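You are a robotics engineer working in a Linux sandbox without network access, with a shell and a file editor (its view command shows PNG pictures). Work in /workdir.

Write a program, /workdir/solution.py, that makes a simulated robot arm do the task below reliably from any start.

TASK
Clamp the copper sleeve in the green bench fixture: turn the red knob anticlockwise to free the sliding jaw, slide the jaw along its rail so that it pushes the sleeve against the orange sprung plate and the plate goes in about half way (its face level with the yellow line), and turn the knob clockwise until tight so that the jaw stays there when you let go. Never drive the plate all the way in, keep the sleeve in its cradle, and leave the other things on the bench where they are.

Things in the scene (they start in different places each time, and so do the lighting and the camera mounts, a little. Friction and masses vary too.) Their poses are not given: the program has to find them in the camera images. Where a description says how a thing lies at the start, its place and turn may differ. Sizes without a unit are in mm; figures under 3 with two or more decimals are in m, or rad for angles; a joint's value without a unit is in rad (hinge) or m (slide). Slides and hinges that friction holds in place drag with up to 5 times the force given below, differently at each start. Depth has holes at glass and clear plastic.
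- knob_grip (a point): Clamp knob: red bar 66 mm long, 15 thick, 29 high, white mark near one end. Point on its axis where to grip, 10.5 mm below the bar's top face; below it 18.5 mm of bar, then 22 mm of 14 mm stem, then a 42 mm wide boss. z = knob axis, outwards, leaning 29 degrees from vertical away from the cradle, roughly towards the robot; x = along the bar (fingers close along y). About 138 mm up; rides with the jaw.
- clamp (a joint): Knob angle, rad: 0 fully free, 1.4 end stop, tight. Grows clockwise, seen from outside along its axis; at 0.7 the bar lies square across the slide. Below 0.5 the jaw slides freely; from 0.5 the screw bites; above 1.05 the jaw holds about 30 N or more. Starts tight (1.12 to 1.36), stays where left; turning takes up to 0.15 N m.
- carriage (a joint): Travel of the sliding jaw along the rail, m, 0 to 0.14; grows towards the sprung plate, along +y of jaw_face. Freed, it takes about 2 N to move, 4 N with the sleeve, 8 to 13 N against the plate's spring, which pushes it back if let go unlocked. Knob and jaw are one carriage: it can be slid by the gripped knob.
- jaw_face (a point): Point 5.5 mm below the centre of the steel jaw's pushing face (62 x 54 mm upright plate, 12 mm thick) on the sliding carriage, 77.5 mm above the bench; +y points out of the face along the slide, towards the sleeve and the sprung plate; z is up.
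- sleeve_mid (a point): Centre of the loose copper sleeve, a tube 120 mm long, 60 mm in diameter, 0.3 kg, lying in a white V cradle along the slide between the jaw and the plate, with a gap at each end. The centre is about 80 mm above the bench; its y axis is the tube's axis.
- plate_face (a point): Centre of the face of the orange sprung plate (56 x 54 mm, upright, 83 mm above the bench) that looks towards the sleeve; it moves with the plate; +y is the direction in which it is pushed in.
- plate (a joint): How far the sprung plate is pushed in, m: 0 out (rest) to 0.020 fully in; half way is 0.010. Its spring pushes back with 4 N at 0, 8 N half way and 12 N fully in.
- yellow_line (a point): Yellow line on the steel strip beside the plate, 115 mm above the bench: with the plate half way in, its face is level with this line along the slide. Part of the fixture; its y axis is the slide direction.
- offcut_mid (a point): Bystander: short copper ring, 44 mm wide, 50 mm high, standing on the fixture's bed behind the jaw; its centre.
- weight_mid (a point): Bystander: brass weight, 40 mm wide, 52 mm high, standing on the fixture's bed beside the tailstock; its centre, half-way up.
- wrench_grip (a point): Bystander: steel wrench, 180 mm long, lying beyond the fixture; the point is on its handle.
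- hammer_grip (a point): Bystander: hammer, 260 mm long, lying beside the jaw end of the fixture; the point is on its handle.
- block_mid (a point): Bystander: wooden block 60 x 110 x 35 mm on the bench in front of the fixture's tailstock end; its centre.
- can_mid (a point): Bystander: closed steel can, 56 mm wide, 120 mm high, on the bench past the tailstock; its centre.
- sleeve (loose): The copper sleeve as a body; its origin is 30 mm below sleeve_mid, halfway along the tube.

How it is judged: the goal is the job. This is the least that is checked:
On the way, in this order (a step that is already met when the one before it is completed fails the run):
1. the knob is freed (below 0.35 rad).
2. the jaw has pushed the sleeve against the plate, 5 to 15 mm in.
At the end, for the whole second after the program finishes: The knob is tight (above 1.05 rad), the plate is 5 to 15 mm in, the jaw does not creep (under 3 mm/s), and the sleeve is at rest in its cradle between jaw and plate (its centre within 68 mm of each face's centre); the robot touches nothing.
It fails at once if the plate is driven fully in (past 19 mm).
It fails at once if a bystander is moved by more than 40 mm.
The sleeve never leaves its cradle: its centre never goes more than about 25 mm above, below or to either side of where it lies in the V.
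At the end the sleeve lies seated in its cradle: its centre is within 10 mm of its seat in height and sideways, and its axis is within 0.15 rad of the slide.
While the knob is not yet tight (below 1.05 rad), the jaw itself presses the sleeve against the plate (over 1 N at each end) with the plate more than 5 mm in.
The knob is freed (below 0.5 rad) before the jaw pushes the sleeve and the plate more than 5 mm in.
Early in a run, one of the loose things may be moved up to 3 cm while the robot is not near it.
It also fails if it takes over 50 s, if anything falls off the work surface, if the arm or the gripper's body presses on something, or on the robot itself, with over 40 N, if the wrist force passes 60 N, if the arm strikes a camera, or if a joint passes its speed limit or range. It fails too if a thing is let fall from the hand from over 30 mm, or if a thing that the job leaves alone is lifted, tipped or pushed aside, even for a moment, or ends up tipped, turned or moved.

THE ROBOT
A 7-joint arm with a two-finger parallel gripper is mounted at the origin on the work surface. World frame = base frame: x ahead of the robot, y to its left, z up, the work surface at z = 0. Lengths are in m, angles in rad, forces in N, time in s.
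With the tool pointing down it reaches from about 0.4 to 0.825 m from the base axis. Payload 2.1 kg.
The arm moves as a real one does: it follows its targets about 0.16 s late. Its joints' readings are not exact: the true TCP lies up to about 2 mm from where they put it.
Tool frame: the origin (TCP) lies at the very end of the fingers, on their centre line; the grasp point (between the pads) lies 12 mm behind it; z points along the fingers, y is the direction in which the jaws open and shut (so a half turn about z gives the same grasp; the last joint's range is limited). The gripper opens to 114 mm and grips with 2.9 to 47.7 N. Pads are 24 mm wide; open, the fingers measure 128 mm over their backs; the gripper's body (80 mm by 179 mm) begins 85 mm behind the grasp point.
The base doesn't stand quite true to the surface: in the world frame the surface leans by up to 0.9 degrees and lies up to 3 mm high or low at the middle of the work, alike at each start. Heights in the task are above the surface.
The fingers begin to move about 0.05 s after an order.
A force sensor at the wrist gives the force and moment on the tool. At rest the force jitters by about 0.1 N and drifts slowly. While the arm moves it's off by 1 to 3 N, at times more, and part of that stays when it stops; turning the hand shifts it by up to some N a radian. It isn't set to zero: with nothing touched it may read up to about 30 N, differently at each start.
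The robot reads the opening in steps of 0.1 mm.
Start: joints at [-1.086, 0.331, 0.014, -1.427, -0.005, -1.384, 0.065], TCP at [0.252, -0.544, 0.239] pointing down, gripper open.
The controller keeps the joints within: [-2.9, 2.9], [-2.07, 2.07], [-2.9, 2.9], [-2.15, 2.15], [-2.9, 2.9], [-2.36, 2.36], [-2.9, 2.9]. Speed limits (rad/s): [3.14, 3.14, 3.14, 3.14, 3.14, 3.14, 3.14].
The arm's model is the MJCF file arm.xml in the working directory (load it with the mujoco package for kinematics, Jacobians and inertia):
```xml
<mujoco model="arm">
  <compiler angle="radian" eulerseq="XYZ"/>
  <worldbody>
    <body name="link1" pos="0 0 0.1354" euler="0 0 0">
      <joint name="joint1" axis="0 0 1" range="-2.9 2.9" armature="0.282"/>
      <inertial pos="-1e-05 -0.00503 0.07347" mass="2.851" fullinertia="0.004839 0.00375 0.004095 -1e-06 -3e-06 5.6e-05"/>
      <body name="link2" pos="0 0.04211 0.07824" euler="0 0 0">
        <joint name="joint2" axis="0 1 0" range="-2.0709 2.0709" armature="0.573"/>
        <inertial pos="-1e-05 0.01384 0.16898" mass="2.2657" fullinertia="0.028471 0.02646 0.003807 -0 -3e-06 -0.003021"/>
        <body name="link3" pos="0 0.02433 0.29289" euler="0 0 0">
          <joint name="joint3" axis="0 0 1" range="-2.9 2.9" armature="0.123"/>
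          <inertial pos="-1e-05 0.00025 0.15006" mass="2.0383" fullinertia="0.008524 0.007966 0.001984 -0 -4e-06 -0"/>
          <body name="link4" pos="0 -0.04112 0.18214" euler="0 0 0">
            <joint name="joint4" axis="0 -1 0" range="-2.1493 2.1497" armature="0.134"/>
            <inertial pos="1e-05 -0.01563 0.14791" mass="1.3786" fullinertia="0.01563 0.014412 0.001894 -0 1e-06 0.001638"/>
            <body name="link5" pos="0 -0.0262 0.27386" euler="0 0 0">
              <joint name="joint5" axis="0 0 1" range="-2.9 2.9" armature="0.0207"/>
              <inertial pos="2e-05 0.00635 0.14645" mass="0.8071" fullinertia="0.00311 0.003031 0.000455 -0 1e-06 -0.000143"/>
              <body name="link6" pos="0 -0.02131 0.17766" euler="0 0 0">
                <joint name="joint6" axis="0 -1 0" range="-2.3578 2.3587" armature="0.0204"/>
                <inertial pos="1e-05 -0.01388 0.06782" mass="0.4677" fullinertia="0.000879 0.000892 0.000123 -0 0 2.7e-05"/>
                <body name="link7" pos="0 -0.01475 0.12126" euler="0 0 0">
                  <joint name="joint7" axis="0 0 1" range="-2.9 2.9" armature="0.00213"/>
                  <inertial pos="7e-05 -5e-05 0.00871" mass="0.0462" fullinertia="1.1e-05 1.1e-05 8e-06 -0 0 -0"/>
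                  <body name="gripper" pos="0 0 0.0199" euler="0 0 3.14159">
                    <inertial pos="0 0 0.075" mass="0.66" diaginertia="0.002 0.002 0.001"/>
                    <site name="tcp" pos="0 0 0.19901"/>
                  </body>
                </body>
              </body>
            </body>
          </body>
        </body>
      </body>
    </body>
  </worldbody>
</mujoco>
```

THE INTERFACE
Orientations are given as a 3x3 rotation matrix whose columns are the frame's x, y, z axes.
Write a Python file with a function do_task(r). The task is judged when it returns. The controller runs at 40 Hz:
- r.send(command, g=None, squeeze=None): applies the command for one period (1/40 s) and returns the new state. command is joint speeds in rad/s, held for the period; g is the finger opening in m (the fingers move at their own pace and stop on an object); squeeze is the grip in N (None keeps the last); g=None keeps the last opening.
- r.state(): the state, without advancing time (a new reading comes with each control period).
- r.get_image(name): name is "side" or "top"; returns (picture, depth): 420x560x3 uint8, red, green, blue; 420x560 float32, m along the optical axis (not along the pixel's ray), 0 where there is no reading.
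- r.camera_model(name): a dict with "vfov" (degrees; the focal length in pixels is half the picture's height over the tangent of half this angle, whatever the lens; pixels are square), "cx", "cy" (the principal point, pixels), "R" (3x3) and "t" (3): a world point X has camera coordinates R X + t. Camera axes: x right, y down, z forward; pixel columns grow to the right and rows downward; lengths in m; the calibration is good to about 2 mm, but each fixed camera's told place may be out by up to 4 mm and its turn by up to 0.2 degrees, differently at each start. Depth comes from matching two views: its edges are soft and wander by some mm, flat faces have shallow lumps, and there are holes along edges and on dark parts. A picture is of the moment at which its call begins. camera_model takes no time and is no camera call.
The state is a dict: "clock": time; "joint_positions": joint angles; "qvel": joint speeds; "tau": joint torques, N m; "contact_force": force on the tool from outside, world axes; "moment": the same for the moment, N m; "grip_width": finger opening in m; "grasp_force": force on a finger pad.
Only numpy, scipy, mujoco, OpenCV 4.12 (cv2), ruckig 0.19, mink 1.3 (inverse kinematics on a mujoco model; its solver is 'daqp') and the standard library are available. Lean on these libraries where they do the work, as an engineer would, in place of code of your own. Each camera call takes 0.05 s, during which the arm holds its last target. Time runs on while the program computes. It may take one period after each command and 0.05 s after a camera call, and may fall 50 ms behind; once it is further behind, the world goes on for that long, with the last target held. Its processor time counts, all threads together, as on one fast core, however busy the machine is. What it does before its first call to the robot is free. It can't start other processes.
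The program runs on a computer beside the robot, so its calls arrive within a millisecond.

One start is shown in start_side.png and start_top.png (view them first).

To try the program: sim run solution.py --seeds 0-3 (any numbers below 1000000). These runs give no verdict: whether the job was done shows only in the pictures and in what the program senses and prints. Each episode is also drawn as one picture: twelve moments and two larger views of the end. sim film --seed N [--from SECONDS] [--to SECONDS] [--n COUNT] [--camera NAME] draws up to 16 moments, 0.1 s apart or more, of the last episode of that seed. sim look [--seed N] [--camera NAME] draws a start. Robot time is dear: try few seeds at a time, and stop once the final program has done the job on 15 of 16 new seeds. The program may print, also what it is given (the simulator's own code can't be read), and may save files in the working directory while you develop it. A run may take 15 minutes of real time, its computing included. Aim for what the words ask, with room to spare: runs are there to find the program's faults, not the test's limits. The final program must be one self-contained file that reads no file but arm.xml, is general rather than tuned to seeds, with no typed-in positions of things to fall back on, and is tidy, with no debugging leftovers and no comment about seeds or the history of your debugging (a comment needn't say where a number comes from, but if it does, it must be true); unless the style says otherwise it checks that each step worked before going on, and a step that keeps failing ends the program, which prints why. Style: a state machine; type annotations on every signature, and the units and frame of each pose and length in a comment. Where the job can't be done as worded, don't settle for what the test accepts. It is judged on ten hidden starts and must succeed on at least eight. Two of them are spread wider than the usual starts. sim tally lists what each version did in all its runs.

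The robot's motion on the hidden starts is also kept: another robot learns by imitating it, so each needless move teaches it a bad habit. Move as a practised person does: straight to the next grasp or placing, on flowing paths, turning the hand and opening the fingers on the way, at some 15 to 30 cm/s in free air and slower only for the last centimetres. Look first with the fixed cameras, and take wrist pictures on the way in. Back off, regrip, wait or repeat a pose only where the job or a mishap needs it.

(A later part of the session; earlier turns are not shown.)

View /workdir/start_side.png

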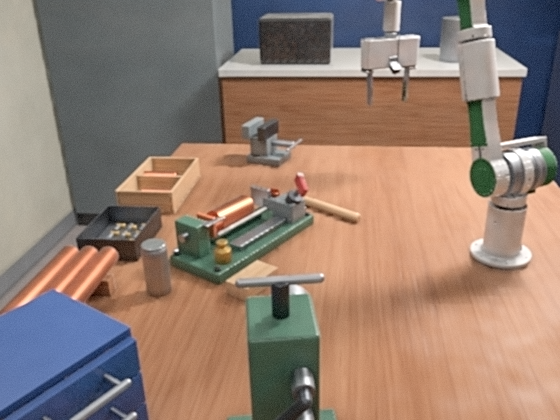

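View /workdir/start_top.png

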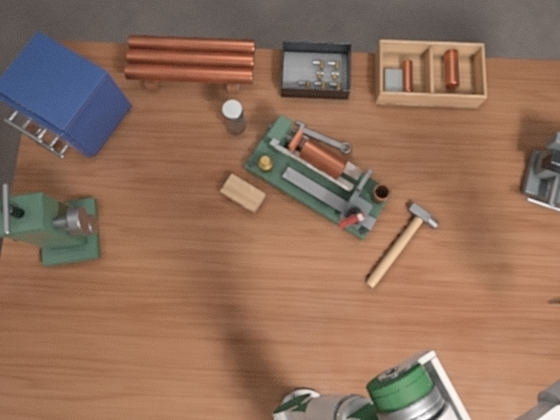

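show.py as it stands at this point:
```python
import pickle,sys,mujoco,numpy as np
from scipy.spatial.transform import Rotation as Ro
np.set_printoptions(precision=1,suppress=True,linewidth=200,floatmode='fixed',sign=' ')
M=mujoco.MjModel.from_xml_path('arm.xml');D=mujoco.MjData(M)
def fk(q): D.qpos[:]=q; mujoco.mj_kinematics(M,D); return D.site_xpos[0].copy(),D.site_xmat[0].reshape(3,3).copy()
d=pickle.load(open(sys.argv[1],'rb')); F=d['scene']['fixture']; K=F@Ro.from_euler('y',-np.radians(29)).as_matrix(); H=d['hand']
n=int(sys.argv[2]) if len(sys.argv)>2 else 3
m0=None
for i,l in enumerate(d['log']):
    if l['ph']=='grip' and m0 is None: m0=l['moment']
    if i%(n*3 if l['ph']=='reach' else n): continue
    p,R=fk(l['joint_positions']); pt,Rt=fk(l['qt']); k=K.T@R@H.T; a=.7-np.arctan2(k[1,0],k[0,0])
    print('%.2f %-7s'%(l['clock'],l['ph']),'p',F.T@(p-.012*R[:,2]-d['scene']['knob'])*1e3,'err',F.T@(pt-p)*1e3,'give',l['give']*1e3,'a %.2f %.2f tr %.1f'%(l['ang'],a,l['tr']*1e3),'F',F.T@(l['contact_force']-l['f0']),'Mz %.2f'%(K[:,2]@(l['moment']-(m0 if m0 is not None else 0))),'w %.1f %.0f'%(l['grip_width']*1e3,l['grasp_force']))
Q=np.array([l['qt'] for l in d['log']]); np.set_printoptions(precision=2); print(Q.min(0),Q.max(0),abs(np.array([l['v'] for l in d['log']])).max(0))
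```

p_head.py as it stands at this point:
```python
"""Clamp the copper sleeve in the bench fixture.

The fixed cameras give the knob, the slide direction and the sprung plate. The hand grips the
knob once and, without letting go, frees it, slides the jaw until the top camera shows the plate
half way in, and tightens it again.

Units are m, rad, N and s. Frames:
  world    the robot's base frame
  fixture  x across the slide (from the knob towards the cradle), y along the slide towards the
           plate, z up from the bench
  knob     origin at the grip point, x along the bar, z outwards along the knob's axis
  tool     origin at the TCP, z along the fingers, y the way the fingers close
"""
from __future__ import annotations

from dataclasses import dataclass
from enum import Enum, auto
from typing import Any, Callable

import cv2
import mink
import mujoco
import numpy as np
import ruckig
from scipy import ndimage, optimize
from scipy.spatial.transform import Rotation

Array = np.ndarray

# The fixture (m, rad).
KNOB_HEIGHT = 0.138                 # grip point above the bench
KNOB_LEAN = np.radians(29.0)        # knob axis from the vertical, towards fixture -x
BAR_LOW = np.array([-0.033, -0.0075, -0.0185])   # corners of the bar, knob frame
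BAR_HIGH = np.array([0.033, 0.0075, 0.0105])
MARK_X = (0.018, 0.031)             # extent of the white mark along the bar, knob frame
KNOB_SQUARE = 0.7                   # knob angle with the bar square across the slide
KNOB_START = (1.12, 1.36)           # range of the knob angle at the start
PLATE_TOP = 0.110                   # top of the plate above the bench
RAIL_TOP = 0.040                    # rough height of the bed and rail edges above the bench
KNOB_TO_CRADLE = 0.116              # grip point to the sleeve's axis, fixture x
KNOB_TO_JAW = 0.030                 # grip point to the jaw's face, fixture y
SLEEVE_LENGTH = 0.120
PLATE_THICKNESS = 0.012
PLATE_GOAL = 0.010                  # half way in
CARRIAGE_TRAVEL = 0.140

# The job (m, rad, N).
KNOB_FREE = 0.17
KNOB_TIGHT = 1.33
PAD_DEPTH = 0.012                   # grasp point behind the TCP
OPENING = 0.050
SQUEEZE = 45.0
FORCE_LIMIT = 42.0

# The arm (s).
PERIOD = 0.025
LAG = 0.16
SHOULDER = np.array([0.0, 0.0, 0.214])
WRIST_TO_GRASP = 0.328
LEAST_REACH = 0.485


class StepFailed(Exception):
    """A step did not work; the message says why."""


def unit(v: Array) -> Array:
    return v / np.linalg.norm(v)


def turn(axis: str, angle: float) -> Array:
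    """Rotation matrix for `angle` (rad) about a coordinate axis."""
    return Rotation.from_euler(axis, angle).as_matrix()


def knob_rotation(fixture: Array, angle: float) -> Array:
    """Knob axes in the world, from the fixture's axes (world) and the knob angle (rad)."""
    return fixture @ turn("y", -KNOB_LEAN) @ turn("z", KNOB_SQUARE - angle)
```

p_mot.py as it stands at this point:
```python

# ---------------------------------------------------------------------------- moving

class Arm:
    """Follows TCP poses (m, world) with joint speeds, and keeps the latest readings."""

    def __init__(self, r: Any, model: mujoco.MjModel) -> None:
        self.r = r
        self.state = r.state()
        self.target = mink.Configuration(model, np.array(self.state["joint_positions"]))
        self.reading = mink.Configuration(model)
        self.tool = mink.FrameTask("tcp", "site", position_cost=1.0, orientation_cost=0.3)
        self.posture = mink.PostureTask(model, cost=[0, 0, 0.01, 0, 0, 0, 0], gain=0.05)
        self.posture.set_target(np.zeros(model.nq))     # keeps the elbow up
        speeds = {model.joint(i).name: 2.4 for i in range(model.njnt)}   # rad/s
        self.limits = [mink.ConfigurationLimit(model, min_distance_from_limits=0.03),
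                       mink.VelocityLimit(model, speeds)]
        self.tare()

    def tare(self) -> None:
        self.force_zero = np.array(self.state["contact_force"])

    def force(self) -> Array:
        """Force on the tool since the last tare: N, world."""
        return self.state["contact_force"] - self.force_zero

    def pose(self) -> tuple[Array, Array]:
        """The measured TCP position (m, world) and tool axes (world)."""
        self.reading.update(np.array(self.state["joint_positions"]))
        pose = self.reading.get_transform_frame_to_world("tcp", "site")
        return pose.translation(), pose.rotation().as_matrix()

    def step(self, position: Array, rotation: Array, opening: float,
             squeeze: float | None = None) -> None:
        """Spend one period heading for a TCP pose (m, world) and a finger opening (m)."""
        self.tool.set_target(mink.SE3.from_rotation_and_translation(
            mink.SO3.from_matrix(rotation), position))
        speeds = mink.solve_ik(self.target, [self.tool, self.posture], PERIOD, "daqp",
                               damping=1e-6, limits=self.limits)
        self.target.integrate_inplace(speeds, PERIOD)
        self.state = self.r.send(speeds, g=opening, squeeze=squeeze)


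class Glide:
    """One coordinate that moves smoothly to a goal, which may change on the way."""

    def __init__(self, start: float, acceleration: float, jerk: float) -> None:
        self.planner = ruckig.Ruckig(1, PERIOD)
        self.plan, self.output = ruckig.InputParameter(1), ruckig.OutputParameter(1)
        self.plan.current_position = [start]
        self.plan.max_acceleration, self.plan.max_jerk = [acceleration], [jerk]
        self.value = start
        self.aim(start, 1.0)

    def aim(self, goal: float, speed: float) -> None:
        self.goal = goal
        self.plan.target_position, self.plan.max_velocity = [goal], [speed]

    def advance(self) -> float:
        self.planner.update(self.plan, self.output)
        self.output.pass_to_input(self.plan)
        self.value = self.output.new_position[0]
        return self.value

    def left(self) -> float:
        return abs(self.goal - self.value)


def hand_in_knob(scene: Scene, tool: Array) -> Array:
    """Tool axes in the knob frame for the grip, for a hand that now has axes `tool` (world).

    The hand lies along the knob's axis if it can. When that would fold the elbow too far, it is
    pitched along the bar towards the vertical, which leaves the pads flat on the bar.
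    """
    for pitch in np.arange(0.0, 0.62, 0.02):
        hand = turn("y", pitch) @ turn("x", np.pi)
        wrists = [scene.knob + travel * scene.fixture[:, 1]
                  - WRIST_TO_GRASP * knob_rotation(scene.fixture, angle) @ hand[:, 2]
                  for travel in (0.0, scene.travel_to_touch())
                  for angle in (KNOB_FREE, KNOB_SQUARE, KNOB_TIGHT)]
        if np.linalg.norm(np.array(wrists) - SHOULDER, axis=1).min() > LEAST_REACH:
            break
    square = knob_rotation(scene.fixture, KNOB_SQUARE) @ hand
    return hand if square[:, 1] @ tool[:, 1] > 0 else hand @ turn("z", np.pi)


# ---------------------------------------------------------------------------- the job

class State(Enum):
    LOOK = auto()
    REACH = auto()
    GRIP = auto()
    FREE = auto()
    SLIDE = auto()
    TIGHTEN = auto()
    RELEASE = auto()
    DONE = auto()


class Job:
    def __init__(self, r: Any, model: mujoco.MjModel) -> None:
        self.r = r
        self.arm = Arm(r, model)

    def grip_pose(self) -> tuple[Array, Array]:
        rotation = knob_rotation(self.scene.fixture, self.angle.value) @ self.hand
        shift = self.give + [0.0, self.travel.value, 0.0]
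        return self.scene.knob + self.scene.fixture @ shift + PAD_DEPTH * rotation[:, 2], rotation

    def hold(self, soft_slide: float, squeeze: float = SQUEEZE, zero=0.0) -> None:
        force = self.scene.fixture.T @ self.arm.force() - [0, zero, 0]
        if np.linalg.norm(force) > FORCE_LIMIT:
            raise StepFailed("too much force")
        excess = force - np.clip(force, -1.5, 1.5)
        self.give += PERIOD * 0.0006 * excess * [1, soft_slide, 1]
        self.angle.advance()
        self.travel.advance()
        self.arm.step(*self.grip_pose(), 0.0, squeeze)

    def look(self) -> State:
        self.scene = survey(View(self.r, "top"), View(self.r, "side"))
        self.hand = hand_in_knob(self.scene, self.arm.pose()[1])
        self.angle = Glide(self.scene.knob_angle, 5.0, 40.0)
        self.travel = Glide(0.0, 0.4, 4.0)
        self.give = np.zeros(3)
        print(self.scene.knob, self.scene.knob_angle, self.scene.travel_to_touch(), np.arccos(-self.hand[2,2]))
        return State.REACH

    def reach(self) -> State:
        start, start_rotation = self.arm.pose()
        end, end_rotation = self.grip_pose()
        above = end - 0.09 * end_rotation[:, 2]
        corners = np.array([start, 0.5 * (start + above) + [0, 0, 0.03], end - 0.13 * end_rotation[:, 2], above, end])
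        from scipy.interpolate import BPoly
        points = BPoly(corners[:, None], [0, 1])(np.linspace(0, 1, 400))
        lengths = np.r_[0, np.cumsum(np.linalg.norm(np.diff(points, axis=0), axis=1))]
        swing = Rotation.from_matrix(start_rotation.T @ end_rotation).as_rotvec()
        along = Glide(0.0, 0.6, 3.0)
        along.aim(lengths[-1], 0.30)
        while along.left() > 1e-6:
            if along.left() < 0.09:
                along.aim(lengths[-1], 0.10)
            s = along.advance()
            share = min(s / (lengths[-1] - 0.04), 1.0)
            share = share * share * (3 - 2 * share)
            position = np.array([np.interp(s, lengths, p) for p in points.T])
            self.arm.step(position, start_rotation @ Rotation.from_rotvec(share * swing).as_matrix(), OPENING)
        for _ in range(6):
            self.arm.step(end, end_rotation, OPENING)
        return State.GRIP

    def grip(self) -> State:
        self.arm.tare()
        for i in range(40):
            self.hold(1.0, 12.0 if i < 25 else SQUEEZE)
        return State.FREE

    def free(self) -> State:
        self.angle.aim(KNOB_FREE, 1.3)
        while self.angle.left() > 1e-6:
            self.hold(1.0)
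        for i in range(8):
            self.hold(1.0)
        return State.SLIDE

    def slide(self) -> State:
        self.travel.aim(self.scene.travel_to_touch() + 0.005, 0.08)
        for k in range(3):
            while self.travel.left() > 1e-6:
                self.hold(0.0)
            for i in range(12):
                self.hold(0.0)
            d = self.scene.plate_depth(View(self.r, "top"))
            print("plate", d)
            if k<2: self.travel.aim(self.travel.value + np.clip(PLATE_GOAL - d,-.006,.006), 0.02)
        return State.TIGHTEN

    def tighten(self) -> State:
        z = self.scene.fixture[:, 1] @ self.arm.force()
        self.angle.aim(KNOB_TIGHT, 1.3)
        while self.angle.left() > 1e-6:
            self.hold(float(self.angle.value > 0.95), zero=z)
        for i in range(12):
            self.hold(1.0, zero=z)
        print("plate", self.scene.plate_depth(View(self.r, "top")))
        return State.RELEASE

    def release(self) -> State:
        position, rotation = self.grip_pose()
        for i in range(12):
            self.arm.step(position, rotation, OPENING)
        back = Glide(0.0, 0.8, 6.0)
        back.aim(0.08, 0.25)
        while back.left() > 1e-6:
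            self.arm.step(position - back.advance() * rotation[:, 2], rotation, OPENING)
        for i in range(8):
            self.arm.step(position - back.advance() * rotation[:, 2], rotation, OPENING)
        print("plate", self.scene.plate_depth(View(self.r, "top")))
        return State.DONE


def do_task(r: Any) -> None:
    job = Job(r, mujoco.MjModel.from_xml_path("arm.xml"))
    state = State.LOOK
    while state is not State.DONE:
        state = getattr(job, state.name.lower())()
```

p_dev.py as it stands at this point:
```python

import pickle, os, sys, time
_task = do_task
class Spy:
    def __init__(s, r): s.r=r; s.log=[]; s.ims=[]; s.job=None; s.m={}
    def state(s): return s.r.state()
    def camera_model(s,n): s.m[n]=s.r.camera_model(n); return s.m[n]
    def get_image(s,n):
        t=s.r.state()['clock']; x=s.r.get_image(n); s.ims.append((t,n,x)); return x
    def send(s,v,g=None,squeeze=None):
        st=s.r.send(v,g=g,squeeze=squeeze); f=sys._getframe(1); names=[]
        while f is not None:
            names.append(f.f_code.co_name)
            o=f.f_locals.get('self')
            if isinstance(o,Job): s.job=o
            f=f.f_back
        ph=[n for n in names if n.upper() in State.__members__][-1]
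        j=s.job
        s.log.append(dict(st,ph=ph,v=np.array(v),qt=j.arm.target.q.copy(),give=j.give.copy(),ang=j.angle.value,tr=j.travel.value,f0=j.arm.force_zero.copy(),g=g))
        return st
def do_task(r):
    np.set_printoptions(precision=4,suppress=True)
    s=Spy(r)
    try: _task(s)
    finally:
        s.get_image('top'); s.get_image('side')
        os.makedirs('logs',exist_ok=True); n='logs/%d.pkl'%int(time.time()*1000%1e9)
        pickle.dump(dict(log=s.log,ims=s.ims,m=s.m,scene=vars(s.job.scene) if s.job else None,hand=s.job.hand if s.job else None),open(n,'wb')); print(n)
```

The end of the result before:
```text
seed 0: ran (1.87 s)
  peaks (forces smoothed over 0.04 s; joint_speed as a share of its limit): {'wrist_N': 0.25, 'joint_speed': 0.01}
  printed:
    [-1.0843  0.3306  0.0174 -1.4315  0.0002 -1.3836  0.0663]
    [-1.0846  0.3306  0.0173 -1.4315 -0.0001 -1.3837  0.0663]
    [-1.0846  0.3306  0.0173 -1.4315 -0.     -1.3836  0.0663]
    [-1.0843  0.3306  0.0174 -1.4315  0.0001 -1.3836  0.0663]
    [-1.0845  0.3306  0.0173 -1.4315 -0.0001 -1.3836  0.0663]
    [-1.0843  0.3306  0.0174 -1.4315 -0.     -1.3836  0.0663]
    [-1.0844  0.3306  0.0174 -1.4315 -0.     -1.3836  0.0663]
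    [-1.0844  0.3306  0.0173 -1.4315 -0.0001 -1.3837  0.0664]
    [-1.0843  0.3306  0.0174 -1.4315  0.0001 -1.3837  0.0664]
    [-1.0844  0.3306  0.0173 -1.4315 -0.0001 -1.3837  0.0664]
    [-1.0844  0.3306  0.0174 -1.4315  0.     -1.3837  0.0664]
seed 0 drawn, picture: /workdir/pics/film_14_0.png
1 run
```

```bash
cd /workdir; python - <<'E'
s=open('p_head.py').read()
a=s.index('# The job (m'); b=s.index('\n\nclass StepFailed')
s=s[:a]+'''# The job (m, rad, N).
KNOB_FREE = 0.17                    # knob angle to turn to for sliding
KNOB_FREED = 0.32                   # the knob counts as freed below this
KNOB_HOLDS = 0.85                   # above this the screw carries the spring's push
KNOB_TIGHT = 1.34                   # knob angle to turn to for clamping, just short of the stop
KNOB_TIGHTENED = 1.25               # the knob counts as tight above this
PUSH_TOLERANCE = 0.0015             # error in the plate's depth accepted before tightening
FINAL_TOLERANCE = 0.003             # and after it
OPENING = 0.046                     # finger opening round the bar
SQUEEZE = 45.0
FORCE_LIMIT = 38.0                  # on the tool while it holds the knob
ATTEMPTS = 3

# The arm (m, rad, s).
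PERIOD = 0.025
LAG_PERIODS = 7                     # how late the arm follows its targets
START_JOINTS = np.array([-1.086, 0.331, 0.014, -1.427, -0.005, -1.384, 0.065])
SHOULDER = np.array([0.0, 0.0, 0.214])   # world
WRIST_TO_GRASP = 0.328
LEAST_REACH = 0.485                 # shoulder to wrist, with the elbow clear of its limit
PAD_DEPTH = 0.012                   # grasp point behind the TCP
PUSH_SHARE = 0.75                   # part of a push that the plate takes; the arm bends by the rest
HIDDEN_BEND = 0.003                 # bending under the push that the joint readings do not show
YIELD = np.array([0.0004, 0.002, 0.0004])   # m/s per N with which the hand gives way, fixture
'''+s[b:]
s=s.replace("from dataclasses","from collections import deque\nfrom dataclasses").replace("import ndimage, optimize","import interpolate, ndimage, optimize")
open('p_head.py','w').write(s)

s=open('p_mot.py').read()
s=s.replace('''        self.target = mink.Configuration(model, np.array(self.state["joint_positions"]))
''','''        # The controller's targets begin at the start joints, a few mrad from the readings.
        joints = np.array(self.state["joint_positions"])
        at_start = np.abs(joints - START_JOINTS).max() < 0.01
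        self.target = mink.Configuration(model, START_JOINTS.copy() if at_start else joints)
''')
s=s.replace('''class Arm:
''','''def tcp_pose(configuration: mink.Configuration) -> Pose:
    pose = configuration.get_transform_frame_to_world("tcp", "site")
    return pose.translation(), pose.rotation().as_matrix()


class Arm:
''')
a=s.index('    def pose(self)'); b=s.index('class Glide')
s=s[:a]+'''    def width(self) -> float:
        """The finger opening, m."""
        return float(self.state["grip_width"])

    def pose(self) -> Pose:
        """The TCP pose (m, world) according to the joint readings."""
        self.reading.update(np.array(self.state["joint_positions"]))
        return tcp_pose(self.reading)

    def step(self, pose: Pose, opening: float) -> None:
        """Spend one period heading for a TCP pose (m, world) and a finger opening (m)."""
        self.tool.set_target(mink.SE3.from_rotation_and_translation(
            mink.SO3.from_matrix(pose[1]), pose[0]))
        speeds = mink.solve_ik(self.target, [self.tool, self.posture], PERIOD, "daqp",
                               damping=1e-6, limits=self.limits)
        self.target.integrate_inplace(speeds, PERIOD)
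        self.state = self.r.send(speeds, g=opening, squeeze=SQUEEZE)

    def fly(self, via: list[Array], end: Pose, careful: float = 0.0) -> None:
        """Move with open fingers to `end` (m, world) on a curve drawn towards `via` (m, world).

        The last `careful` m are slower, with the hand already turned and watching for contact.
        """
        start, rotation = tcp_pose(self.target)
        curve = interpolate.BPoly(np.array([start, *via, end[0]])[:, None], [0, 1])
        points = curve(np.linspace(0, 1, 300))
        lengths = np.r_[0, np.cumsum(np.linalg.norm(np.diff(points, axis=0), axis=1))]
        swing = Rotation.from_matrix(rotation.T @ end[1]).as_rotvec()
        along = Glide(0.0, 0.7, 4.0)
        along.aim(lengths[-1], 0.30)
        while not along.arrived():
            distance = along.advance()
            share = min(distance / max(lengths[-1] - 0.5 * careful, 0.01), 1.0)
            turned = Rotation.from_rotvec(share ** 2 * (3 - 2 * share) * swing).as_matrix()
            position = np.array([np.interp(distance, lengths, axis) for axis in points.T])
            self.step((position, rotation @ turned), OPENING)
            if lengths[-1] - distance >= careful:
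                self.tare()
            elif np.linalg.norm(self.force()) > 15.0:
                raise StepFailed("the hand touched something on its way in")
            else:
                along.aim(lengths[-1], 0.12)

    def let_go(self, distance: float) -> None:
        """Open the fingers and, once they are clear, draw the hand back by `distance` (m)."""
        position, rotation = tcp_pose(self.target)
        for _ in range(20):
            if self.width() > BAR_THICKNESS + 0.006:
                break
            self.step((position, rotation), OPENING)
        end = position - distance * rotation[:, 2], rotation
        self.fly([], end)
        for _ in range(LAG_PERIODS):
            self.step(end, OPENING)


'''+s[b:]
s=s.replace('''        self.value = start
''','''        self.value = start
        self.recent = deque([start] * LAG_PERIODS, maxlen=LAG_PERIODS)
''').replace('''        return self.value

    def left(self) -> float:
        return abs(self.goal - self.value)
''','''        self.recent.append(self.value)
        return self.value

    def lagged(self) -> float:
        """The earlier value that the arm is acting on by now."""
        return self.recent[0]

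    def arrived(self) -> bool:
        return abs(self.goal - self.value) < 1e-6

    def settled(self) -> bool:
        """Whether the arm, too, has had time to arrive."""
        return self.arrived() and abs(self.goal - self.lagged()) < 1e-6
''')
s=s.replace("        self.tare()\n\n    def tare","        self.force_zero = np.array(self.state[\"contact_force\"])\n\n    def tare")
a=s.index('# ---------------------------------------------------------------------------- the job')
s=s[:a]+'''class Grip:
    """The hand on the knob, steered by knob angle and carriage travel and yielding to force."""

    def __init__(self, arm: Arm, scene: Scene) -> None:
        self.arm, self.scene = arm, scene
        self.hand = hand_in_knob(scene, arm.pose()[1])
        self.angle = Glide(scene.knob_angle, 6.0, 50.0)   # rad
        self.travel = Glide(0.0, 0.5, 5.0)                # m from the carriage's start, fixture y
        self.give = np.zeros(3)                           # m yielded so far, fixture

    def pose(self) -> Pose:
        """The TCP target (m, world)."""
        rotation = knob_rotation(self.scene.fixture, self.angle.value) @ self.hand
        shift = self.scene.fixture @ (self.give + [0.0, self.travel.value, 0.0])
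        return self.scene.knob + shift + PAD_DEPTH * rotation[:, 2], rotation

    def felt_angle(self) -> float:
        """The knob angle (rad) according to the joint readings."""
        square = knob_rotation(self.scene.fixture, KNOB_SQUARE)
        knob = square.T @ self.arm.pose()[1] @ self.hand.T
        return KNOB_SQUARE - float(np.arctan2(knob[1, 0], knob[0, 0]))

    def felt_place(self) -> float:
        """The grasp point according to the joint readings: m from the knob's start, fixture y."""
        position, rotation = self.arm.pose()
        return float(self.scene.fixture[:, 1]
                     @ (position - PAD_DEPTH * rotation[:, 2] - self.scene.knob))

    def force(self) -> Array:
        """Force on the tool: N, fixture."""
        return self.scene.fixture.T @ self.arm.force()

    def has_bar(self) -> bool:
        return abs(self.arm.width() - BAR_THICKNESS) < 0.003

    def step(self, pushing: bool) -> None:
        """One period with the fingers shut; the hand does not yield along the slide if pushing."""
        force = self.force()
        if np.linalg.norm(force) > FORCE_LIMIT:
            raise StepFailed(f"the fixture resists with {np.linalg.norm(force):.0f} N")
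        excess = force - np.clip(force, -1.5, 1.5)
        self.give += PERIOD * YIELD * excess * [1.0, 0.0 if pushing else 1.0, 1.0]
        self.angle.advance()
        self.travel.advance()
        self.arm.step(self.pose(), 0.0)

    def work_until(self, done: Callable[[], bool], pushing: bool, what: str) -> None:
        """Keep moving the held knob until `done`; `what` names the result waited for."""
        for _ in range(round(4.0 / PERIOD)):
            if not self.has_bar():
                raise StepFailed(f"the knob slipped in the fingers before {what}")
            if done():
                return
            self.step(pushing)
        raise StepFailed(f"time ran out before {what}")


# ---------------------------------------------------------------------------- the job

class State(Enum):
    LOOK = auto()
    REACH = auto()
    GRASP = auto()
    WITHDRAW = auto()
    FREE = auto()
    SLIDE = auto()
    TIGHTEN = auto()
    RELEASE = auto()
    DONE = auto()
    FAILED = auto()


class Job:
    """The state machine. Each state's method checks its own result and returns the next state."""

    scene: Scene
    grip: Grip
    origin: float   # the grip's felt place with the carriage at its start: m, fixture y

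    def __init__(self, r: Any, model: mujoco.MjModel) -> None:
        self.r = r
        self.arm = Arm(r, model)
        self.home = tcp_pose(self.arm.target)   # m, world; out of both cameras' way
        self.failures = dict.fromkeys(State, 0)

    def run(self) -> None:
        # For each state: what it does, and where to take up the work again if that fails.
        steps: dict[State, tuple[Callable[[], State], State]] = {
            State.LOOK: (self.look, State.LOOK),
            State.REACH: (self.reach, State.WITHDRAW),
            State.GRASP: (self.grasp, State.WITHDRAW),
            State.WITHDRAW: (self.withdraw, State.FAILED),
            State.FREE: (self.free, State.FREE),
            State.SLIDE: (self.slide, State.FREE),
            State.TIGHTEN: (self.tighten, State.FREE),
            State.RELEASE: (self.release, State.FAILED),
        }
        state = State.LOOK
        while state not in (State.DONE, State.FAILED):
            step, recovery = steps[state]
            try:
                state = step()
            except StepFailed as failure:
                print(f"{state.name} failed: {failure}")
                self.failures[state] += 1
                state = recovery if self.failures[state] < ATTEMPTS else State.FAILED
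        if state is State.FAILED:
            print("Giving up.")
            if self.arm.width() < OPENING - 0.005:
                self.arm.let_go(0.07)

    def look(self) -> State:
        self.scene = survey(View(self.r, "top"), View(self.r, "side"))
        self.grip = Grip(self.arm, self.scene)
        return State.REACH

    def reach(self) -> State:
        position, rotation = self.grip.pose()
        via = [position - height * rotation[:, 2] for height in (0.14, 0.075)]
        self.arm.fly(via, (position, rotation), careful=0.07)
        if np.linalg.norm(tcp_pose(self.arm.target)[0] - position) > 0.003:
            raise StepFailed("the knob is out of reach")
        return State.GRASP

    def grasp(self) -> State:
        for _ in range(round(1.0 / PERIOD)):
            if self.arm.width() > OPENING - 0.016:
                self.arm.tare()
            self.grip.step(pushing=False)
            if self.grip.has_bar() and self.arm.state["grasp_force"] > 0.7 * SQUEEZE:
                self.origin = self.grip.felt_place()
                return State.FREE
        raise StepFailed(f"the fingers stopped {1000 * self.arm.width():.0f} mm apart")

    def withdraw(self) -> State:
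        """After a missed grasp, clear the cameras' view for another look."""
        self.arm.let_go(0.08)
        self.arm.fly([], self.home)
        return State.LOOK

    def free(self) -> State:
        grip = self.grip
        grip.travel.aim(grip.travel.value, 0.05)
        grip.angle.aim(KNOB_FREE, 1.4)
        grip.work_until(lambda: grip.felt_angle() < KNOB_FREED, False, "the knob was free")
        return State.SLIDE

    def felt_depth(self) -> float:
        """How far in (m) the plate should be from the hand's travel; negative before it is met."""
        return self.grip.felt_place() - self.origin - self.scene.travel_to_touch() - HIDDEN_BEND

    def plate_depth(self) -> float:
        """How far in (m) the plate is: seen from above, or else judged from the hand's travel."""
        try:
            return self.scene.plate_depth(View(self.r, "top"))
        except StepFailed:
            print("The plate is hidden; going by the hand's travel.")
            return self.felt_depth()

    def slide(self) -> State:
        """Run the jaw up to the plate, then ease the plate in, correcting the goal by sight."""
        grip, travel = self.grip, self.grip.travel
        touch = self.scene.travel_to_touch() + self.origin - grip.give[1]
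        goal = touch + PLATE_GOAL / PUSH_SHARE + HIDDEN_BEND
        travel.aim(goal, 0.11)
        grip.work_until(lambda: travel.value > touch - 0.004, True, "the jaw neared the plate")
        look_at = 0.003   # felt depth (m) at which to take the next picture on the move
        for _ in range(8):
            travel.aim(goal, 0.03)
            grip.work_until(lambda: travel.settled() or self.felt_depth() > look_at, True,
                            "the plate moved")
            depth = self.plate_depth()
            if travel.settled() and abs(depth - PLATE_GOAL) < PUSH_TOLERANCE:
                return State.TIGHTEN
            goal = travel.lagged() + (PLATE_GOAL - max(depth, 0.0)) / PUSH_SHARE
            look_at = self.felt_depth() + 0.004 if depth < 0.001 else np.inf
        raise StepFailed(f"the plate stays {1000 * depth:.1f} mm in")

    def tighten(self) -> State:
        """Keep pushing until the screw holds the jaw, then let the arm relax while it finishes."""
        grip = self.grip
        grip.angle.aim(KNOB_TIGHT, 1.4)
        grip.work_until(lambda: grip.felt_angle() > KNOB_HOLDS, True, "the screw bit")
        grip.work_until(lambda: grip.angle.settled() and grip.felt_angle() > KNOB_TIGHTENED
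                        and abs(grip.force()[1]) < 5.0, False, "the knob was tight")
        self.check_plate("with the knob tight")
        return State.RELEASE

    def release(self) -> State:
        self.arm.let_go(0.07)
        depth = self.scene.plate_depth(View(self.r, "top"))
        if abs(depth - PLATE_GOAL) > FINAL_TOLERANCE + 0.001:
            raise StepFailed(f"the plate is {1000 * depth:.1f} mm in after letting go")
        print(f"Clamped, with the plate {1000 * depth:.1f} mm in.")
        return State.DONE

    def check_plate(self, when: str) -> None:
        depth = self.plate_depth()
        if abs(depth - PLATE_GOAL) > FINAL_TOLERANCE:
            raise StepFailed(f"the plate is {1000 * depth:.1f} mm in {when}")


def do_task(r: Any) -> None:
    Job(r, mujoco.MjModel.from_xml_path("arm.xml")).run()
'''
open('p_mot.py','w').write(s)
s=open('p_head.py').read()
s=s.replace("Array = np.ndarray\n","Array = np.ndarray\nPose = tuple[Array, Array]          # position (m) and axes (3 x 3), both in the world\n").replace("MARK_X =","BAR_THICKNESS = 0.015\nMARK_X =")
open('p_head.py','w').write(s)
s=open('p_dev.py').read()
s=s.replace("j.give","j.grip.give").replace("j.angle","j.grip.angle").replace("j.travel","j.grip.travel").replace("s.job.hand","s.job.grip.hand")
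s+='''
_pd=Job.plate_depth
def pd(self):
    d=_pd(self); print('t %.2f seen %.1f felt %.1f ang %.2f Fy %.1f'%(self.arm.state['clock'],d*1e3,self.felt_depth()*1e3,self.grip.felt_angle(),self.grip.force()[1])); return d
Job.plate_depth=pd
_sl=Job.slide
def slide(self):
    s=self.scene; print('knob',s.knob,'yaw %.0f a0 %.2f touch %.1f pitch %.2f origin %.1f freed %.1f'%(np.degrees(np.arctan2(-s.fixture[0,1],s.fixture[1,1])),s.knob_angle,s.travel_to_touch()*1e3,np.arccos(-self.grip.hand[2,2]),self.origin*1e3,self.grip.felt_place()*1e3),self.grip.give*1e3); return _sl(self)
Job.slide=slide
'''
open('p_dev.py','w').write(s)
E
sed -i "s/=='grip'/=='grasp'/" show.py
cat p_head.py p_vis.py p_mot.py p_dev.py > dev.py; sim run dev.py --seeds 1-4; python show.py $(ls -t logs/*|head -1)
```

```text
seed 1: ran (10.42 s, 0.33 s of it while the program computed)
  peaks (forces smoothed over 0.04 s; joint_speed as a share of its limit): {'wrist_N': 15.31, 'joint_speed': 0.26}
  printed:
    knob [0.4997 0.0055 0.1388] yaw 17 a0 1.18 touch 85.0 pitch 0.38 origin -7.9 freed -8.2 [-0.3595 -0.8487  1.0011]
    t 5.73 seen 5.6 felt 3.1 ang 0.18 Fy -8.6
    t 6.26 seen 10.6 felt 7.4 ang 0.18 Fy -10.0
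    t 7.66 seen 11.8 felt 11.0 ang 1.33 Fy -2.6
    Clamped, with the plate 11.7 mm in.
    logs/218043566.pkl
seed 2: ran (10.37 s, 0.34 s of it while the program computed)
  peaks (forces smoothed over 0.04 s; joint_speed as a share of its limit): {'wrist_N': 16.57, 'joint_speed': 0.29}
  printed:
    knob [ 0.5427 -0.0428  0.1359] yaw 5 a0 1.29 touch 75.9 pitch 0.20 origin -4.4 freed -1.1 [-1.1335 -0.0991  1.8382]
    t 5.58 seen 1.5 felt 3.4 ang 0.17 Fy -7.8
    t 6.21 seen 10.9 felt 12.1 ang 0.16 Fy -10.1
    t 7.61 seen 12.5 felt 9.5 ang 1.32 Fy -4.9
    Clamped, with the plate 12.6 mm in.
    logs/218042088.pkl
seed 3: ran (10.97 s, 0.25 s of it while the program computed)
  peaks (forces smoothed over 0.04 s; joint_speed as a share of its limit): {'wrist_N': 16.29, 'joint_speed': 0.27}
  printed:
    knob [ 0.5241 -0.0582  0.1387] yaw 20 a0 1.22 touch 94.6 pitch 0.38 origin -0.9 freed 0.6 [-0.0136 -0.1165  1.7643]
    t 5.76 seen 1.1 felt 2.2 ang 0.16 Fy -11.0
    t 6.51 seen 9.6 felt 10.5 ang 0.16 Fy -14.3
    t 8.26 seen 11.5 felt 10.0 ang 1.34 Fy -5.0
    Clamped, with the plate 11.4 mm in.
    logs/218043533.pkl
seed 4: ran (10.48 s, 0.23 s of it while the program computed)
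  peaks (forces smoothed over 0.04 s; joint_speed as a share of its limit): {'wrist_N': 15.01, 'joint_speed': 0.28}
  printed:
    knob [ 0.5251 -0.1068  0.1348] yaw -10 a0 1.34 touch 70.3 pitch 0.22 origin 0.6 freed -1.2 [-0.055   0.0749  1.6228]
    t 5.71 seen 1.9 felt -0.6 ang 0.17 Fy -8.8
    t 6.43 seen 8.6 felt 6.3 ang 0.17 Fy -12.3
    t 7.83 seen 10.1 felt 9.9 ang 1.33 Fy -4.4
    Clamped, with the plate 10.4 mm in.
    logs/218044437.pkl
seed 1 drawn, picture: /workdir/pics/film_18_1.png
seed 2 drawn, picture: /workdir/pics/film_18_2.png
seed 3 drawn, picture: /workdir/pics/film_18_3.png
seed 4 drawn, picture: /workdir/pics/film_18_4.png
4 run
0.36 reach   p [-189.4 -473.5  119.8] err [-2.7 -3.9  2.1] give [ 0.0  0.0  0.0] a 1.34 1.62 tr 0.0 F [ 0.5 -0.0  0.1] Mz 0.08 w 113.5 0
0.58 reach   p [-190.2 -473.8  120.8] err [ 1.2  6.1  1.3] give [ 0.0  0.0  0.0] a 1.34 1.62 tr 0.0 F [ 0.2  0.0  0.1] Mz 0.07 w 92.3 0
0.81 reach   p [-186.7 -457.2  122.6] err [ 11.3  30.5   0.1] give [ 0.0  0.0  0.0] a 1.34 1.63 tr 0.0 F [ 0.0  0.0  1.1] Mz 0.10 w 62.1 0
1.03 reach   p [-167.5 -405.5  123.4] err [12.7 41.5 -0.5] give [ 0.0  0.0  0.0] a 1.34 1.61 tr 0.0 F [ 0.3  0.2  0.6] Mz 0.08 w 46.3 0
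1.26 reach   p [-147.3 -340.0  123.6] err [13.8 39.7 -1.7] give [ 0.0  0.0  0.0] a 1.34 1.57 tr 0.0 F [-1.2  1.1 -0.6] Mz 0.08 w 46.0 0
1.48 reach   p [-126.6 -276.5  122.0] err [14.5 39.7 -3.0] give [ 0.0  0.0  0.0] a 1.34 1.52 tr 0.0 F [-0.5 -0.6 -1.4] Mz 0.07 w 46.0 0
1.71 reach   p [-105.6 -213.4  118.2] err [15.6 39.5 -4.8] give [ 0.0  0.0  0.0] a 1.34 1.47 tr 0.0 F [-0.1 -0.2 -0.2] Mz 0.09 w 46.0 0
1.93 reach   p [ -83.7 -150.9  111.1] err [16.8 39.0 -8.0] give [ 0.0  0.0  0.0] a 1.34 1.41 tr 0.0 F [ 0.3 -1.1  0.6] Mz 0.10 w 46.0 0
2.16 reach   p [-60.4 -89.9  98.3] err [ 18.5  37.0 -14.8] give [ 0.0  0.0  0.0] a 1.34 1.37 tr 0.0 F [-0.3 -0.3 -0.3] Mz 0.09 w 46.0 0
2.38 reach   p [-34.7 -34.6  74.4] err [ 18.5  24.1 -31.1] give [ 0.0  0.0  0.0] a 1.34 1.34 tr 0.0 F [ 1.0 -0.1 -0.8] Mz 0.11 w 46.0 0
2.61 reach   p [-13.1  -3.9  32.5] err [ 10.6   2.8 -25.2] give [ 0.0  0.0  0.0] a 1.34 1.33 tr 0.0 F [ 0.5  0.1 -0.3] Mz 0.10 w 46.0 0
2.83 reach   p [-2.9  2.1  6.5] err [ 2.9 -2.2 -6.5] give [ 0.0  0.0  0.0] a 1.34 1.34 tr 0.0 F [ 1.4  0.3 -0.8] Mz 0.10 w 46.0 0
2.91 grasp   p [-1.5  1.7  3.4] err [ 1.5 -1.7 -3.4] give [ 0.0  0.0  0.0] a 1.34 1.34 tr 0.0 F [ 0.3 -0.1  0.3] Mz -0.00 w 45.1 0
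2.98 grasp   p [-0.8  1.1  2.0] err [ 0.8 -1.2 -2.0] give [ 0.0  0.0  0.0] a 1.34 1.34 tr 0.0 F [-0.1 -0.4 -0.1] Mz 0.01 w 37.6 0
3.06 grasp   p [-0.4  0.8  1.3] err [ 0.4 -0.8 -1.3] give [ 0.0  0.0  0.0] a 1.34 1.34 tr 0.0 F [ 0.4 -0.2  0.0] Mz 0.01 w 28.1 0
3.13 grasp   p [-0.2  0.6  0.9] err [ 0.2 -0.6 -0.9] give [ 0.0  0.0  0.0] a 1.34 1.34 tr 0.0 F [-0.0  0.4  0.3] Mz 0.01 w 18.1 0
3.21 free    p [-0.1  0.6  0.8] err [ 0.1 -0.6 -0.8] give [ 0.0  0.0  0.0] a 1.34 1.34 tr 0.0 F [-0.1  0.9  2.4] Mz 0.04 w 14.9 45
3.28 free    p [-0.1  0.6  0.8] err [ 0.1 -0.7 -0.7] give [ 0.0  0.0  0.0] a 1.33 1.34 tr 0.0 F [-0.9  0.4  3.2] Mz 0.06 w 14.9 45
3.36 free    p [-0.1  0.6  0.8] err [ 0.1 -0.7 -0.7] give [ 0.0  0.0  0.1] a 1.30 1.34 tr 0.0 F [-1.4  1.0  4.6] Mz -0.02 w 14.9 45
3.43 free    p [-0.1  0.6  0.7] err [ 0.0 -0.9 -0.5] give [-0.0  0.0  0.2] a 1.23 1.33 tr 0.0 F [-1.5  1.1  7.6] Mz -0.17 w 14.9 45
3.51 free    p [-0.2  0.6  0.7] err [ 0.0 -0.9 -0.3] give [-0.0  0.0  0.4] a 1.14 1.29 tr 0.0 F [-1.5  1.6  8.0] Mz -0.21 w 14.9 45
3.58 free    p [-0.3  0.4  0.6] err [ 0.1 -0.9 -0.1] give [-0.0  0.0  0.6] a 1.03 1.23 tr 0.0 F [-0.6  1.6  7.3] Mz -0.20 w 14.9 45
3.66 free    p [-0.4  0.3  0.6] err [ 0.2 -0.7  0.1] give [-0.0  0.1  0.8] a 0.93 1.14 tr 0.0 F [-0.6  1.2  5.5] Mz -0.22 w 14.9 45
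3.73 free    p [-0.4  0.1  0.6] err [ 0.3 -0.5  0.3] give [-0.0  0.1  0.9] a 0.82 1.04 tr 0.0 F [ 0.7  0.4  6.5] Mz -0.21 w 14.9 45
3.81 free    p [-0.5 -0.2  0.6] err [ 0.4 -0.3  0.4] give [-0.0  0.1  1.0] a 0.72 0.94 tr 0.0 F [ 0.4 -0.4  5.4] Mz -0.22 w 14.9 45
3.88 free    p [-0.5 -0.4  0.6] err [ 0.5 -0.1  0.5] give [-0.0  0.1  1.1] a 0.61 0.84 tr 0.0 F [ 0.4 -0.4  1.3] Mz -0.20 w 14.9 45
3.96 free    p [-0.4 -0.6  0.7] err [ 0.5  0.1  0.5] give [-0.0  0.1  1.1] a 0.51 0.73 tr 0.0 F [ 0.6 -0.6  0.0] Mz -0.23 w 14.9 45
4.03 free    p [-0.4 -0.9  0.6] err [ 0.5  0.4  0.5] give [-0.0  0.1  1.1] a 0.40 0.63 tr 0.0 F [-0.4 -0.4  3.2] Mz -0.25 w 14.9 45
4.11 free    p [-0.3 -1.1  0.6] err [ 0.5  0.7  0.7] give [-0.0  0.1  1.2] a 0.30 0.52 tr 0.0 F [-2.5 -0.2  7.2] Mz -0.27 w 14.9 45
4.18 free    p [-0.3 -1.3  0.7] err [ 0.4  0.9  0.8] give [-0.0  0.1  1.4] a 0.23 0.42 tr 0.0 F [-2.3 -1.3  7.8] Mz -0.28 w 14.9 45
4.26 free    p [-0.2 -1.4  0.7] err [ 0.3  1.1  0.9] give [-0.1  0.1  1.6] a 0.18 0.33 tr 0.0 F [-1.6  0.6  6.0] Mz -0.27 w 14.9 45
4.33 slide   p [-0.1 -0.9  0.8] err [ 0.2  0.9  1.0] give [-0.1  0.1  1.7] a 0.17 0.26 tr 0.1 F [-1.2 -1.9  6.4] Mz -0.18 w 14.9 46
4.41 slide   p [-0.0 -0.6  0.8] err [ 0.1  2.2  1.1] give [-0.1  0.1  1.8] a 0.17 0.22 tr 1.6 F [-1.0 -1.8  6.1] Mz -0.27 w 14.9 45
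4.48 slide   p [-0.0 -0.3  0.9] err [-0.0  6.2  1.1] give [-0.1  0.1  2.0] a 0.17 0.19 tr 5.8 F [-0.6 -1.5  5.0] Mz -0.20 w 14.9 45
4.56 slide   p [-0.0  0.1  0.9] err [-0.0 12.7  1.2] give [-0.1  0.1  2.0] a 0.17 0.18 tr 12.7 F [ 0.7  0.9  2.4] Mz -0.14 w 14.9 45
4.63 slide   p [-0.0  1.2  1.0] err [  0.0  19.8   1.1] give [-0.0  0.1  2.0] a 0.17 0.18 tr 20.9 F [ 5.1 -0.8 -3.4] Mz 0.04 w 14.9 45
4.71 slide   p [-0.0  6.0  1.1] err [  0.1  23.4   0.8] give [ 0.1  0.1  1.9] a 0.17 0.17 tr 29.2 F [ 7.0 -5.1 -7.7] Mz -0.12 w 14.9 45
4.78 slide   p [  0.0  14.8   1.0] err [  0.3  22.8   0.7] give [ 0.3  0.1  1.7] a 0.17 0.18 tr 37.4 F [ 7.1 -4.8 -4.3] Mz -0.08 w 14.9 45
4.86 slide   p [  0.1  22.7   1.0] err [  0.3  23.1   0.6] give [ 0.5  0.1  1.7] a 0.17 0.17 tr 45.7 F [ 6.3 -1.9 -3.6] Mz -0.00 w 14.9 45
4.93 slide   p [  0.1  29.6   1.0] err [  0.4  24.5   0.6] give [ 0.6  0.1  1.6] a 0.17 0.17 tr 53.9 F [ 6.1 -5.3 -2.4] Mz -0.05 w 14.9 45
5.01 slide   p [  0.2  38.1   1.0] err [  0.5  24.2   0.5] give [ 0.7  0.1  1.6] a 0.17 0.17 tr 62.2 F [ 5.3 -3.2 -2.6] Mz -0.04 w 14.9 45
5.08 slide   p [  0.3  45.4   1.0] err [  0.5  25.2   0.5] give [ 0.8  0.1  1.5] a 0.17 0.17 tr 70.4 F [ 6.0 -3.3 -2.2] Mz 0.04 w 14.9 45
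5.16 slide   p [  0.3  53.3   1.0] err [  0.6  24.7   0.5] give [ 1.0  0.1  1.5] a 0.17 0.17 tr 77.8 F [ 6.0 -4.5 -2.5] Mz 0.02 w 14.9 45
5.23 slide   p [  0.4  61.3   1.0] err [  0.7  21.7   0.4] give [ 1.1  0.1  1.5] a 0.17 0.17 tr 82.8 F [ 6.2 -5.0 -2.6] Mz 0.03 w 14.9 45
5.31 slide   p [  0.5  68.1   1.0] err [  0.8  17.1   0.4] give [ 1.2  0.1  1.5] a 0.17 0.17 tr 85.0 F [ 5.4 -4.0 -1.4] Mz 0.01 w 14.9 45
5.38 slide   p [  0.5  71.7   1.1] err [  0.9  14.0   0.4] give [ 1.4  0.1  1.5] a 0.17 0.17 tr 85.6 F [ 6.6 -6.8 -3.0] Mz 0.09 w 14.9 45
5.46 slide   p [  0.5  71.9   1.1] err [  1.0  14.7   0.4] give [ 1.5  0.1  1.4] a 0.17 0.17 tr 86.4 F [ 6.4 -8.6 -2.0] Mz 0.17 w 14.9 45
5.53 slide   p [  0.5  72.4   1.1] err [  1.2  14.9   0.3] give [ 1.7  0.1  1.4] a 0.17 0.17 tr 87.1 F [ 5.9 -8.8 -1.6] Mz 0.19 w 14.9 45
5.61 slide   p [  0.5  73.0   1.0] err [  1.3  14.4   0.4] give [ 1.8  0.1  1.4] a 0.17 0.17 tr 87.2 F [ 5.4 -8.7 -1.0] Mz 0.22 w 14.9 45
5.68 slide   p [  0.5  73.3   1.0] err [  1.4  14.1   0.3] give [ 1.9  0.1  1.4] a 0.17 0.17 tr 87.2 F [ 4.8 -8.6 -0.7] Mz 0.23 w 14.9 45
5.81 slide   p [  0.5  73.3   1.0] err [  1.5  14.2   0.4] give [ 2.0  0.1  1.4] a 0.17 0.17 tr 87.3 F [ 4.5 -8.8 -0.3] Mz 0.23 w 14.9 45
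5.88 slide   p [  0.5  73.3   1.0] err [  1.6  15.5   0.4] give [ 2.1  0.1  1.4] a 0.17 0.17 tr 88.6 F [ 4.0 -8.8 -0.2] Mz 0.24 w 14.9 45
5.96 slide   p [  0.6  73.5   1.0] err [  1.6  17.6   0.4] give [ 2.2  0.1  1.4] a 0.17 0.17 tr 90.8 F [ 3.9 -9.2  0.1] Mz 0.26 w 14.9 45
6.03 slide   p [  0.6  74.3   1.0] err [  1.7  19.1   0.4] give [ 2.2  0.1  1.4] a 0.17 0.17 tr 93.1 F [ 4.4 -9.8 -0.1] Mz 0.28 w 14.9 45
6.11 slide   p [  0.6  75.7   1.0] err [  1.8  20.0   0.4] give [ 2.3  0.1  1.4] a 0.17 0.17 tr 95.3 F [  3.7 -10.3   0.2] Mz 0.29 w 14.9 45
6.18 slide   p [  0.6  77.1   1.0] err [  1.8  20.5   0.4] give [ 2.4  0.1  1.4] a 0.17 0.17 tr 97.4 F [  3.9 -10.9   0.7] Mz 0.33 w 14.9 45
6.26 slide   p [  0.6  78.6   1.0] err [  1.9  19.7   0.4] give [ 2.5  0.1  1.4] a 0.17 0.17 tr 98.0 F [  3.6 -11.2   1.2] Mz 0.35 w 14.9 45
6.33 slide   p [  0.6  79.7   1.0] err [  1.9  18.6   0.4] give [ 2.5  0.1  1.4] a 0.17 0.17 tr 98.0 F [  3.0 -11.7   1.5] Mz 0.36 w 14.9 45
6.41 slide   p [  0.6  80.2   1.0] err [  2.0  18.1   0.4] give [ 2.6  0.1  1.4] a 0.17 0.17 tr 98.0 F [  3.4 -11.9   1.6] Mz 0.37 w 14.9 45
6.53 tighten p [  0.6  80.2   1.0] err [  2.0  18.1   0.4] give [ 2.6  0.1  1.4] a 0.17 0.17 tr 98.0 F [  3.0 -12.3   1.8] Mz 0.37 w 14.9 45
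6.61 tighten p [  0.6  80.2   1.0] err [  2.1  18.2   0.4] give [ 2.7  0.1  1.4] a 0.19 0.17 tr 98.0 F [  2.8 -12.0   2.1] Mz 0.36 w 14.9 45
6.68 tighten p [  0.6  80.3   1.0] err [  2.1  18.2   0.4] give [ 2.7  0.1  1.4] a 0.23 0.18 tr 98.0 F [  2.9 -12.6   1.5] Mz 0.39 w 14.9 45
6.76 tighten p [  0.6  81.2   1.0] err [  2.1  17.4   0.4] give [ 2.7  0.1  1.4] a 0.31 0.20 tr 98.0 F [  3.2 -11.6   0.9] Mz 0.40 w 14.9 45
6.83 tighten p [  0.5  81.7   1.0] err [  2.2  17.0   0.4] give [ 2.8  0.1  1.4] a 0.41 0.25 tr 98.0 F [  3.3 -11.8   1.3] Mz 0.42 w 14.9 45
6.91 tighten p [  0.5  81.8   0.9] err [  2.3  17.0   0.5] give [ 2.8  0.1  1.4] a 0.52 0.32 tr 98.0 F [  2.9 -11.6   2.2] Mz 0.45 w 14.9 45
6.98 tighten p [  0.4  82.0   0.8] err [  2.4  16.8   0.6] give [ 2.9  0.1  1.5] a 0.62 0.41 tr 98.0 F [  2.1 -11.6   4.8] Mz 0.45 w 14.9 45
7.06 tighten p [  0.3  82.2   0.7] err [  2.6  16.7   0.9] give [ 2.9  0.1  1.6] a 0.73 0.51 tr 98.0 F [ -1.3 -11.8   9.2] Mz 0.47 w 14.9 45
7.13 tighten p [  0.3  82.5   0.7] err [  2.6  16.4   1.2] give [ 2.9  0.1  1.8] a 0.83 0.61 tr 98.0 F [ -1.9 -11.9   9.0] Mz 0.49 w 14.9 45
7.21 tighten p [  0.3  82.7   0.7] err [  2.7  16.2   1.5] give [ 2.8  0.1  2.1] a 0.94 0.72 tr 98.0 F [ -2.5 -12.1   9.2] Mz 0.51 w 14.9 45
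7.28 tighten p [  0.3  82.9   0.7] err [  2.7  15.9   1.7] give [ 2.8  0.1  2.3] a 1.04 0.82 tr 98.0 F [ -1.9 -11.6   5.8] Mz 0.52 w 14.9 45
7.36 tighten p [  0.3  83.2   0.8] err [  2.7  14.7   1.8] give [ 2.8 -0.9  2.4] a 1.15 0.93 tr 98.0 F [ -3.1 -11.9   5.0] Mz 0.56 w 14.9 45
7.43 tighten p [  0.4  83.4   0.8] err [  2.6  12.8   1.9] give [ 2.7 -2.5  2.5] a 1.24 1.03 tr 98.0 F [ -3.9 -10.8   4.6] Mz 0.54 w 14.9 45
7.51 tighten p [  0.4  83.5   0.8] err [  2.5  11.2   1.9] give [ 2.7 -3.8  2.6] a 1.30 1.13 tr 98.0 F [-3.6 -9.1  4.3] Mz 0.47 w 14.9 45
7.58 tighten p [  0.5  83.6   0.8] err [  2.3  10.0   1.9] give [ 2.6 -4.8  2.7] a 1.33 1.22 tr 98.0 F [-3.4 -7.0  3.0] Mz 0.38 w 14.9 45
7.66 tighten p [  0.5  83.7   0.9] err [ 2.1  9.1  1.9] give [ 2.6 -5.5  2.7] a 1.34 1.28 tr 98.0 F [-2.4 -5.0  2.8] Mz 0.33 w 14.9 45
7.73 tighten p [  0.6  83.8   0.9] err [ 2.1  8.4  1.9] give [ 2.5 -6.1  2.7] a 1.34 1.31 tr 98.0 F [-2.0 -5.1  2.0] Mz 0.31 w 14.9 45
7.81 tighten p [  0.6  83.8   0.9] err [ 2.0  7.8  1.9] give [ 2.5 -6.6  2.8] a 1.34 1.33 tr 98.0 F [-1.5 -4.6  1.4] Mz 0.29 w 14.9 45
7.93 release p [  0.6  83.8   0.9] err [ 2.0  7.6  1.9] give [ 2.5 -6.7  2.8] a 1.34 1.33 tr 98.0 F [-2.0 -4.2  1.5] Mz 0.29 w 14.9 45
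8.01 release p [  1.7  86.0   1.3] err [ 0.9  5.4  1.5] give [ 2.5 -6.7  2.8] a 1.34 1.34 tr 98.0 F [ 0.5 -0.7  0.1] Mz 0.06 w 20.3 1
8.08 release p [  1.3  91.2   1.2] err [ 1.2  0.1  1.6] give [ 2.5 -6.7  2.8] a 1.34 1.35 tr 98.0 F [-0.7 -1.3 -0.5] Mz 0.02 w 29.5 0
8.16 release p [  1.0  96.7   1.4] err [ 1.1 -5.6  2.6] give [ 2.5 -6.7  2.8] a 1.34 1.34 tr 98.0 F [ 0.4 -0.8 -0.1] Mz 0.03 w 39.4 0
8.23 release p [  1.3  96.2   2.1] err [-0.4 -5.7  5.7] give [ 2.5 -6.7  2.8] a 1.34 1.34 tr 98.0 F [-0.2 -0.3 -0.2] Mz -0.01 w 44.6 0
8.31 release p [  0.3  94.8   3.7] err [-2.0 -5.3 11.4] give [ 2.5 -6.7  2.8] a 1.34 1.34 tr 98.0 F [ 0.5 -0.2 -0.2] Mz 0.01 w 45.7 0
8.38 release p [-2.1 93.9  7.4] err [-3.1 -5.8 18.0] give [ 2.5 -6.7  2.8] a 1.34 1.34 tr 98.0 F [ 0.1 -0.8 -0.3] Mz 0.01 w 45.9 0
8.46 release p [-4.1 92.9 15.2] err [-5.0 -6.4 21.9] give [ 2.5 -6.7  2.8] a 1.34 1.34 tr 98.0 F [-0.4 -0.1  0.2] Mz 0.00 w 46.0 0
8.53 release p [-6.7 90.4 25.5] err [-6.4 -5.5 23.0] give [ 2.5 -6.7  2.8] a 1.34 1.34 tr 98.0 F [ 0.0 -0.7  0.2] Mz 0.01 w 46.0 0
8.61 release p [-9.9 88.5 36.8] err [-6.5 -5.0 21.5] give [ 2.5 -6.7  2.8] a 1.34 1.34 tr 98.0 F [ 0.5  0.3  0.0] Mz 0.00 w 46.0 0
8.68 release p [-13.3  86.9  47.6] err [-5.3 -4.2 17.1] give [ 2.5 -6.7  2.8] a 1.34 1.34 tr 98.0 F [-0.3  0.4 -0.4] Mz 0.00 w 46.0 0
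8.76 release p [-16.1  85.5  56.7] err [-3.5 -3.3 11.0] give [ 2.5 -6.7  2.8] a 1.34 1.34 tr 98.0 F [-0.1  0.2 -0.1] Mz 0.00 w 46.0 0
8.83 release p [-18.0  84.3  63.0] err [-1.9 -2.2  5.4] give [ 2.5 -6.7  2.8] a 1.34 1.34 tr 98.0 F [-0.2  0.3 -0.3] Mz 0.01 w 46.0 0
8.91 release p [-19.2  83.5  66.3] err [-0.7 -1.3  2.1] give [ 2.5 -6.7  2.8] a 1.34 1.34 tr 98.0 F [ 0.4  0.7  0.4] Mz -0.01 w 46.0 0
8.98 release p [-19.8  83.0  67.5] err [-0.1 -0.8  0.9] give [ 2.5 -6.7  2.8] a 1.34 1.34 tr 98.0 F [ 0.2  0.2 -0.3] Mz 0.01 w 46.0 0
[-1.09 -0.04 -0.00 -2.04 -0.29 -1.38 -0.23] [ 0.16  0.33  0.01 -1.43  0.25 -0.68  0.68] [ 0.58  0.37  0.03  0.43  0.56  0.62  0.81]
```

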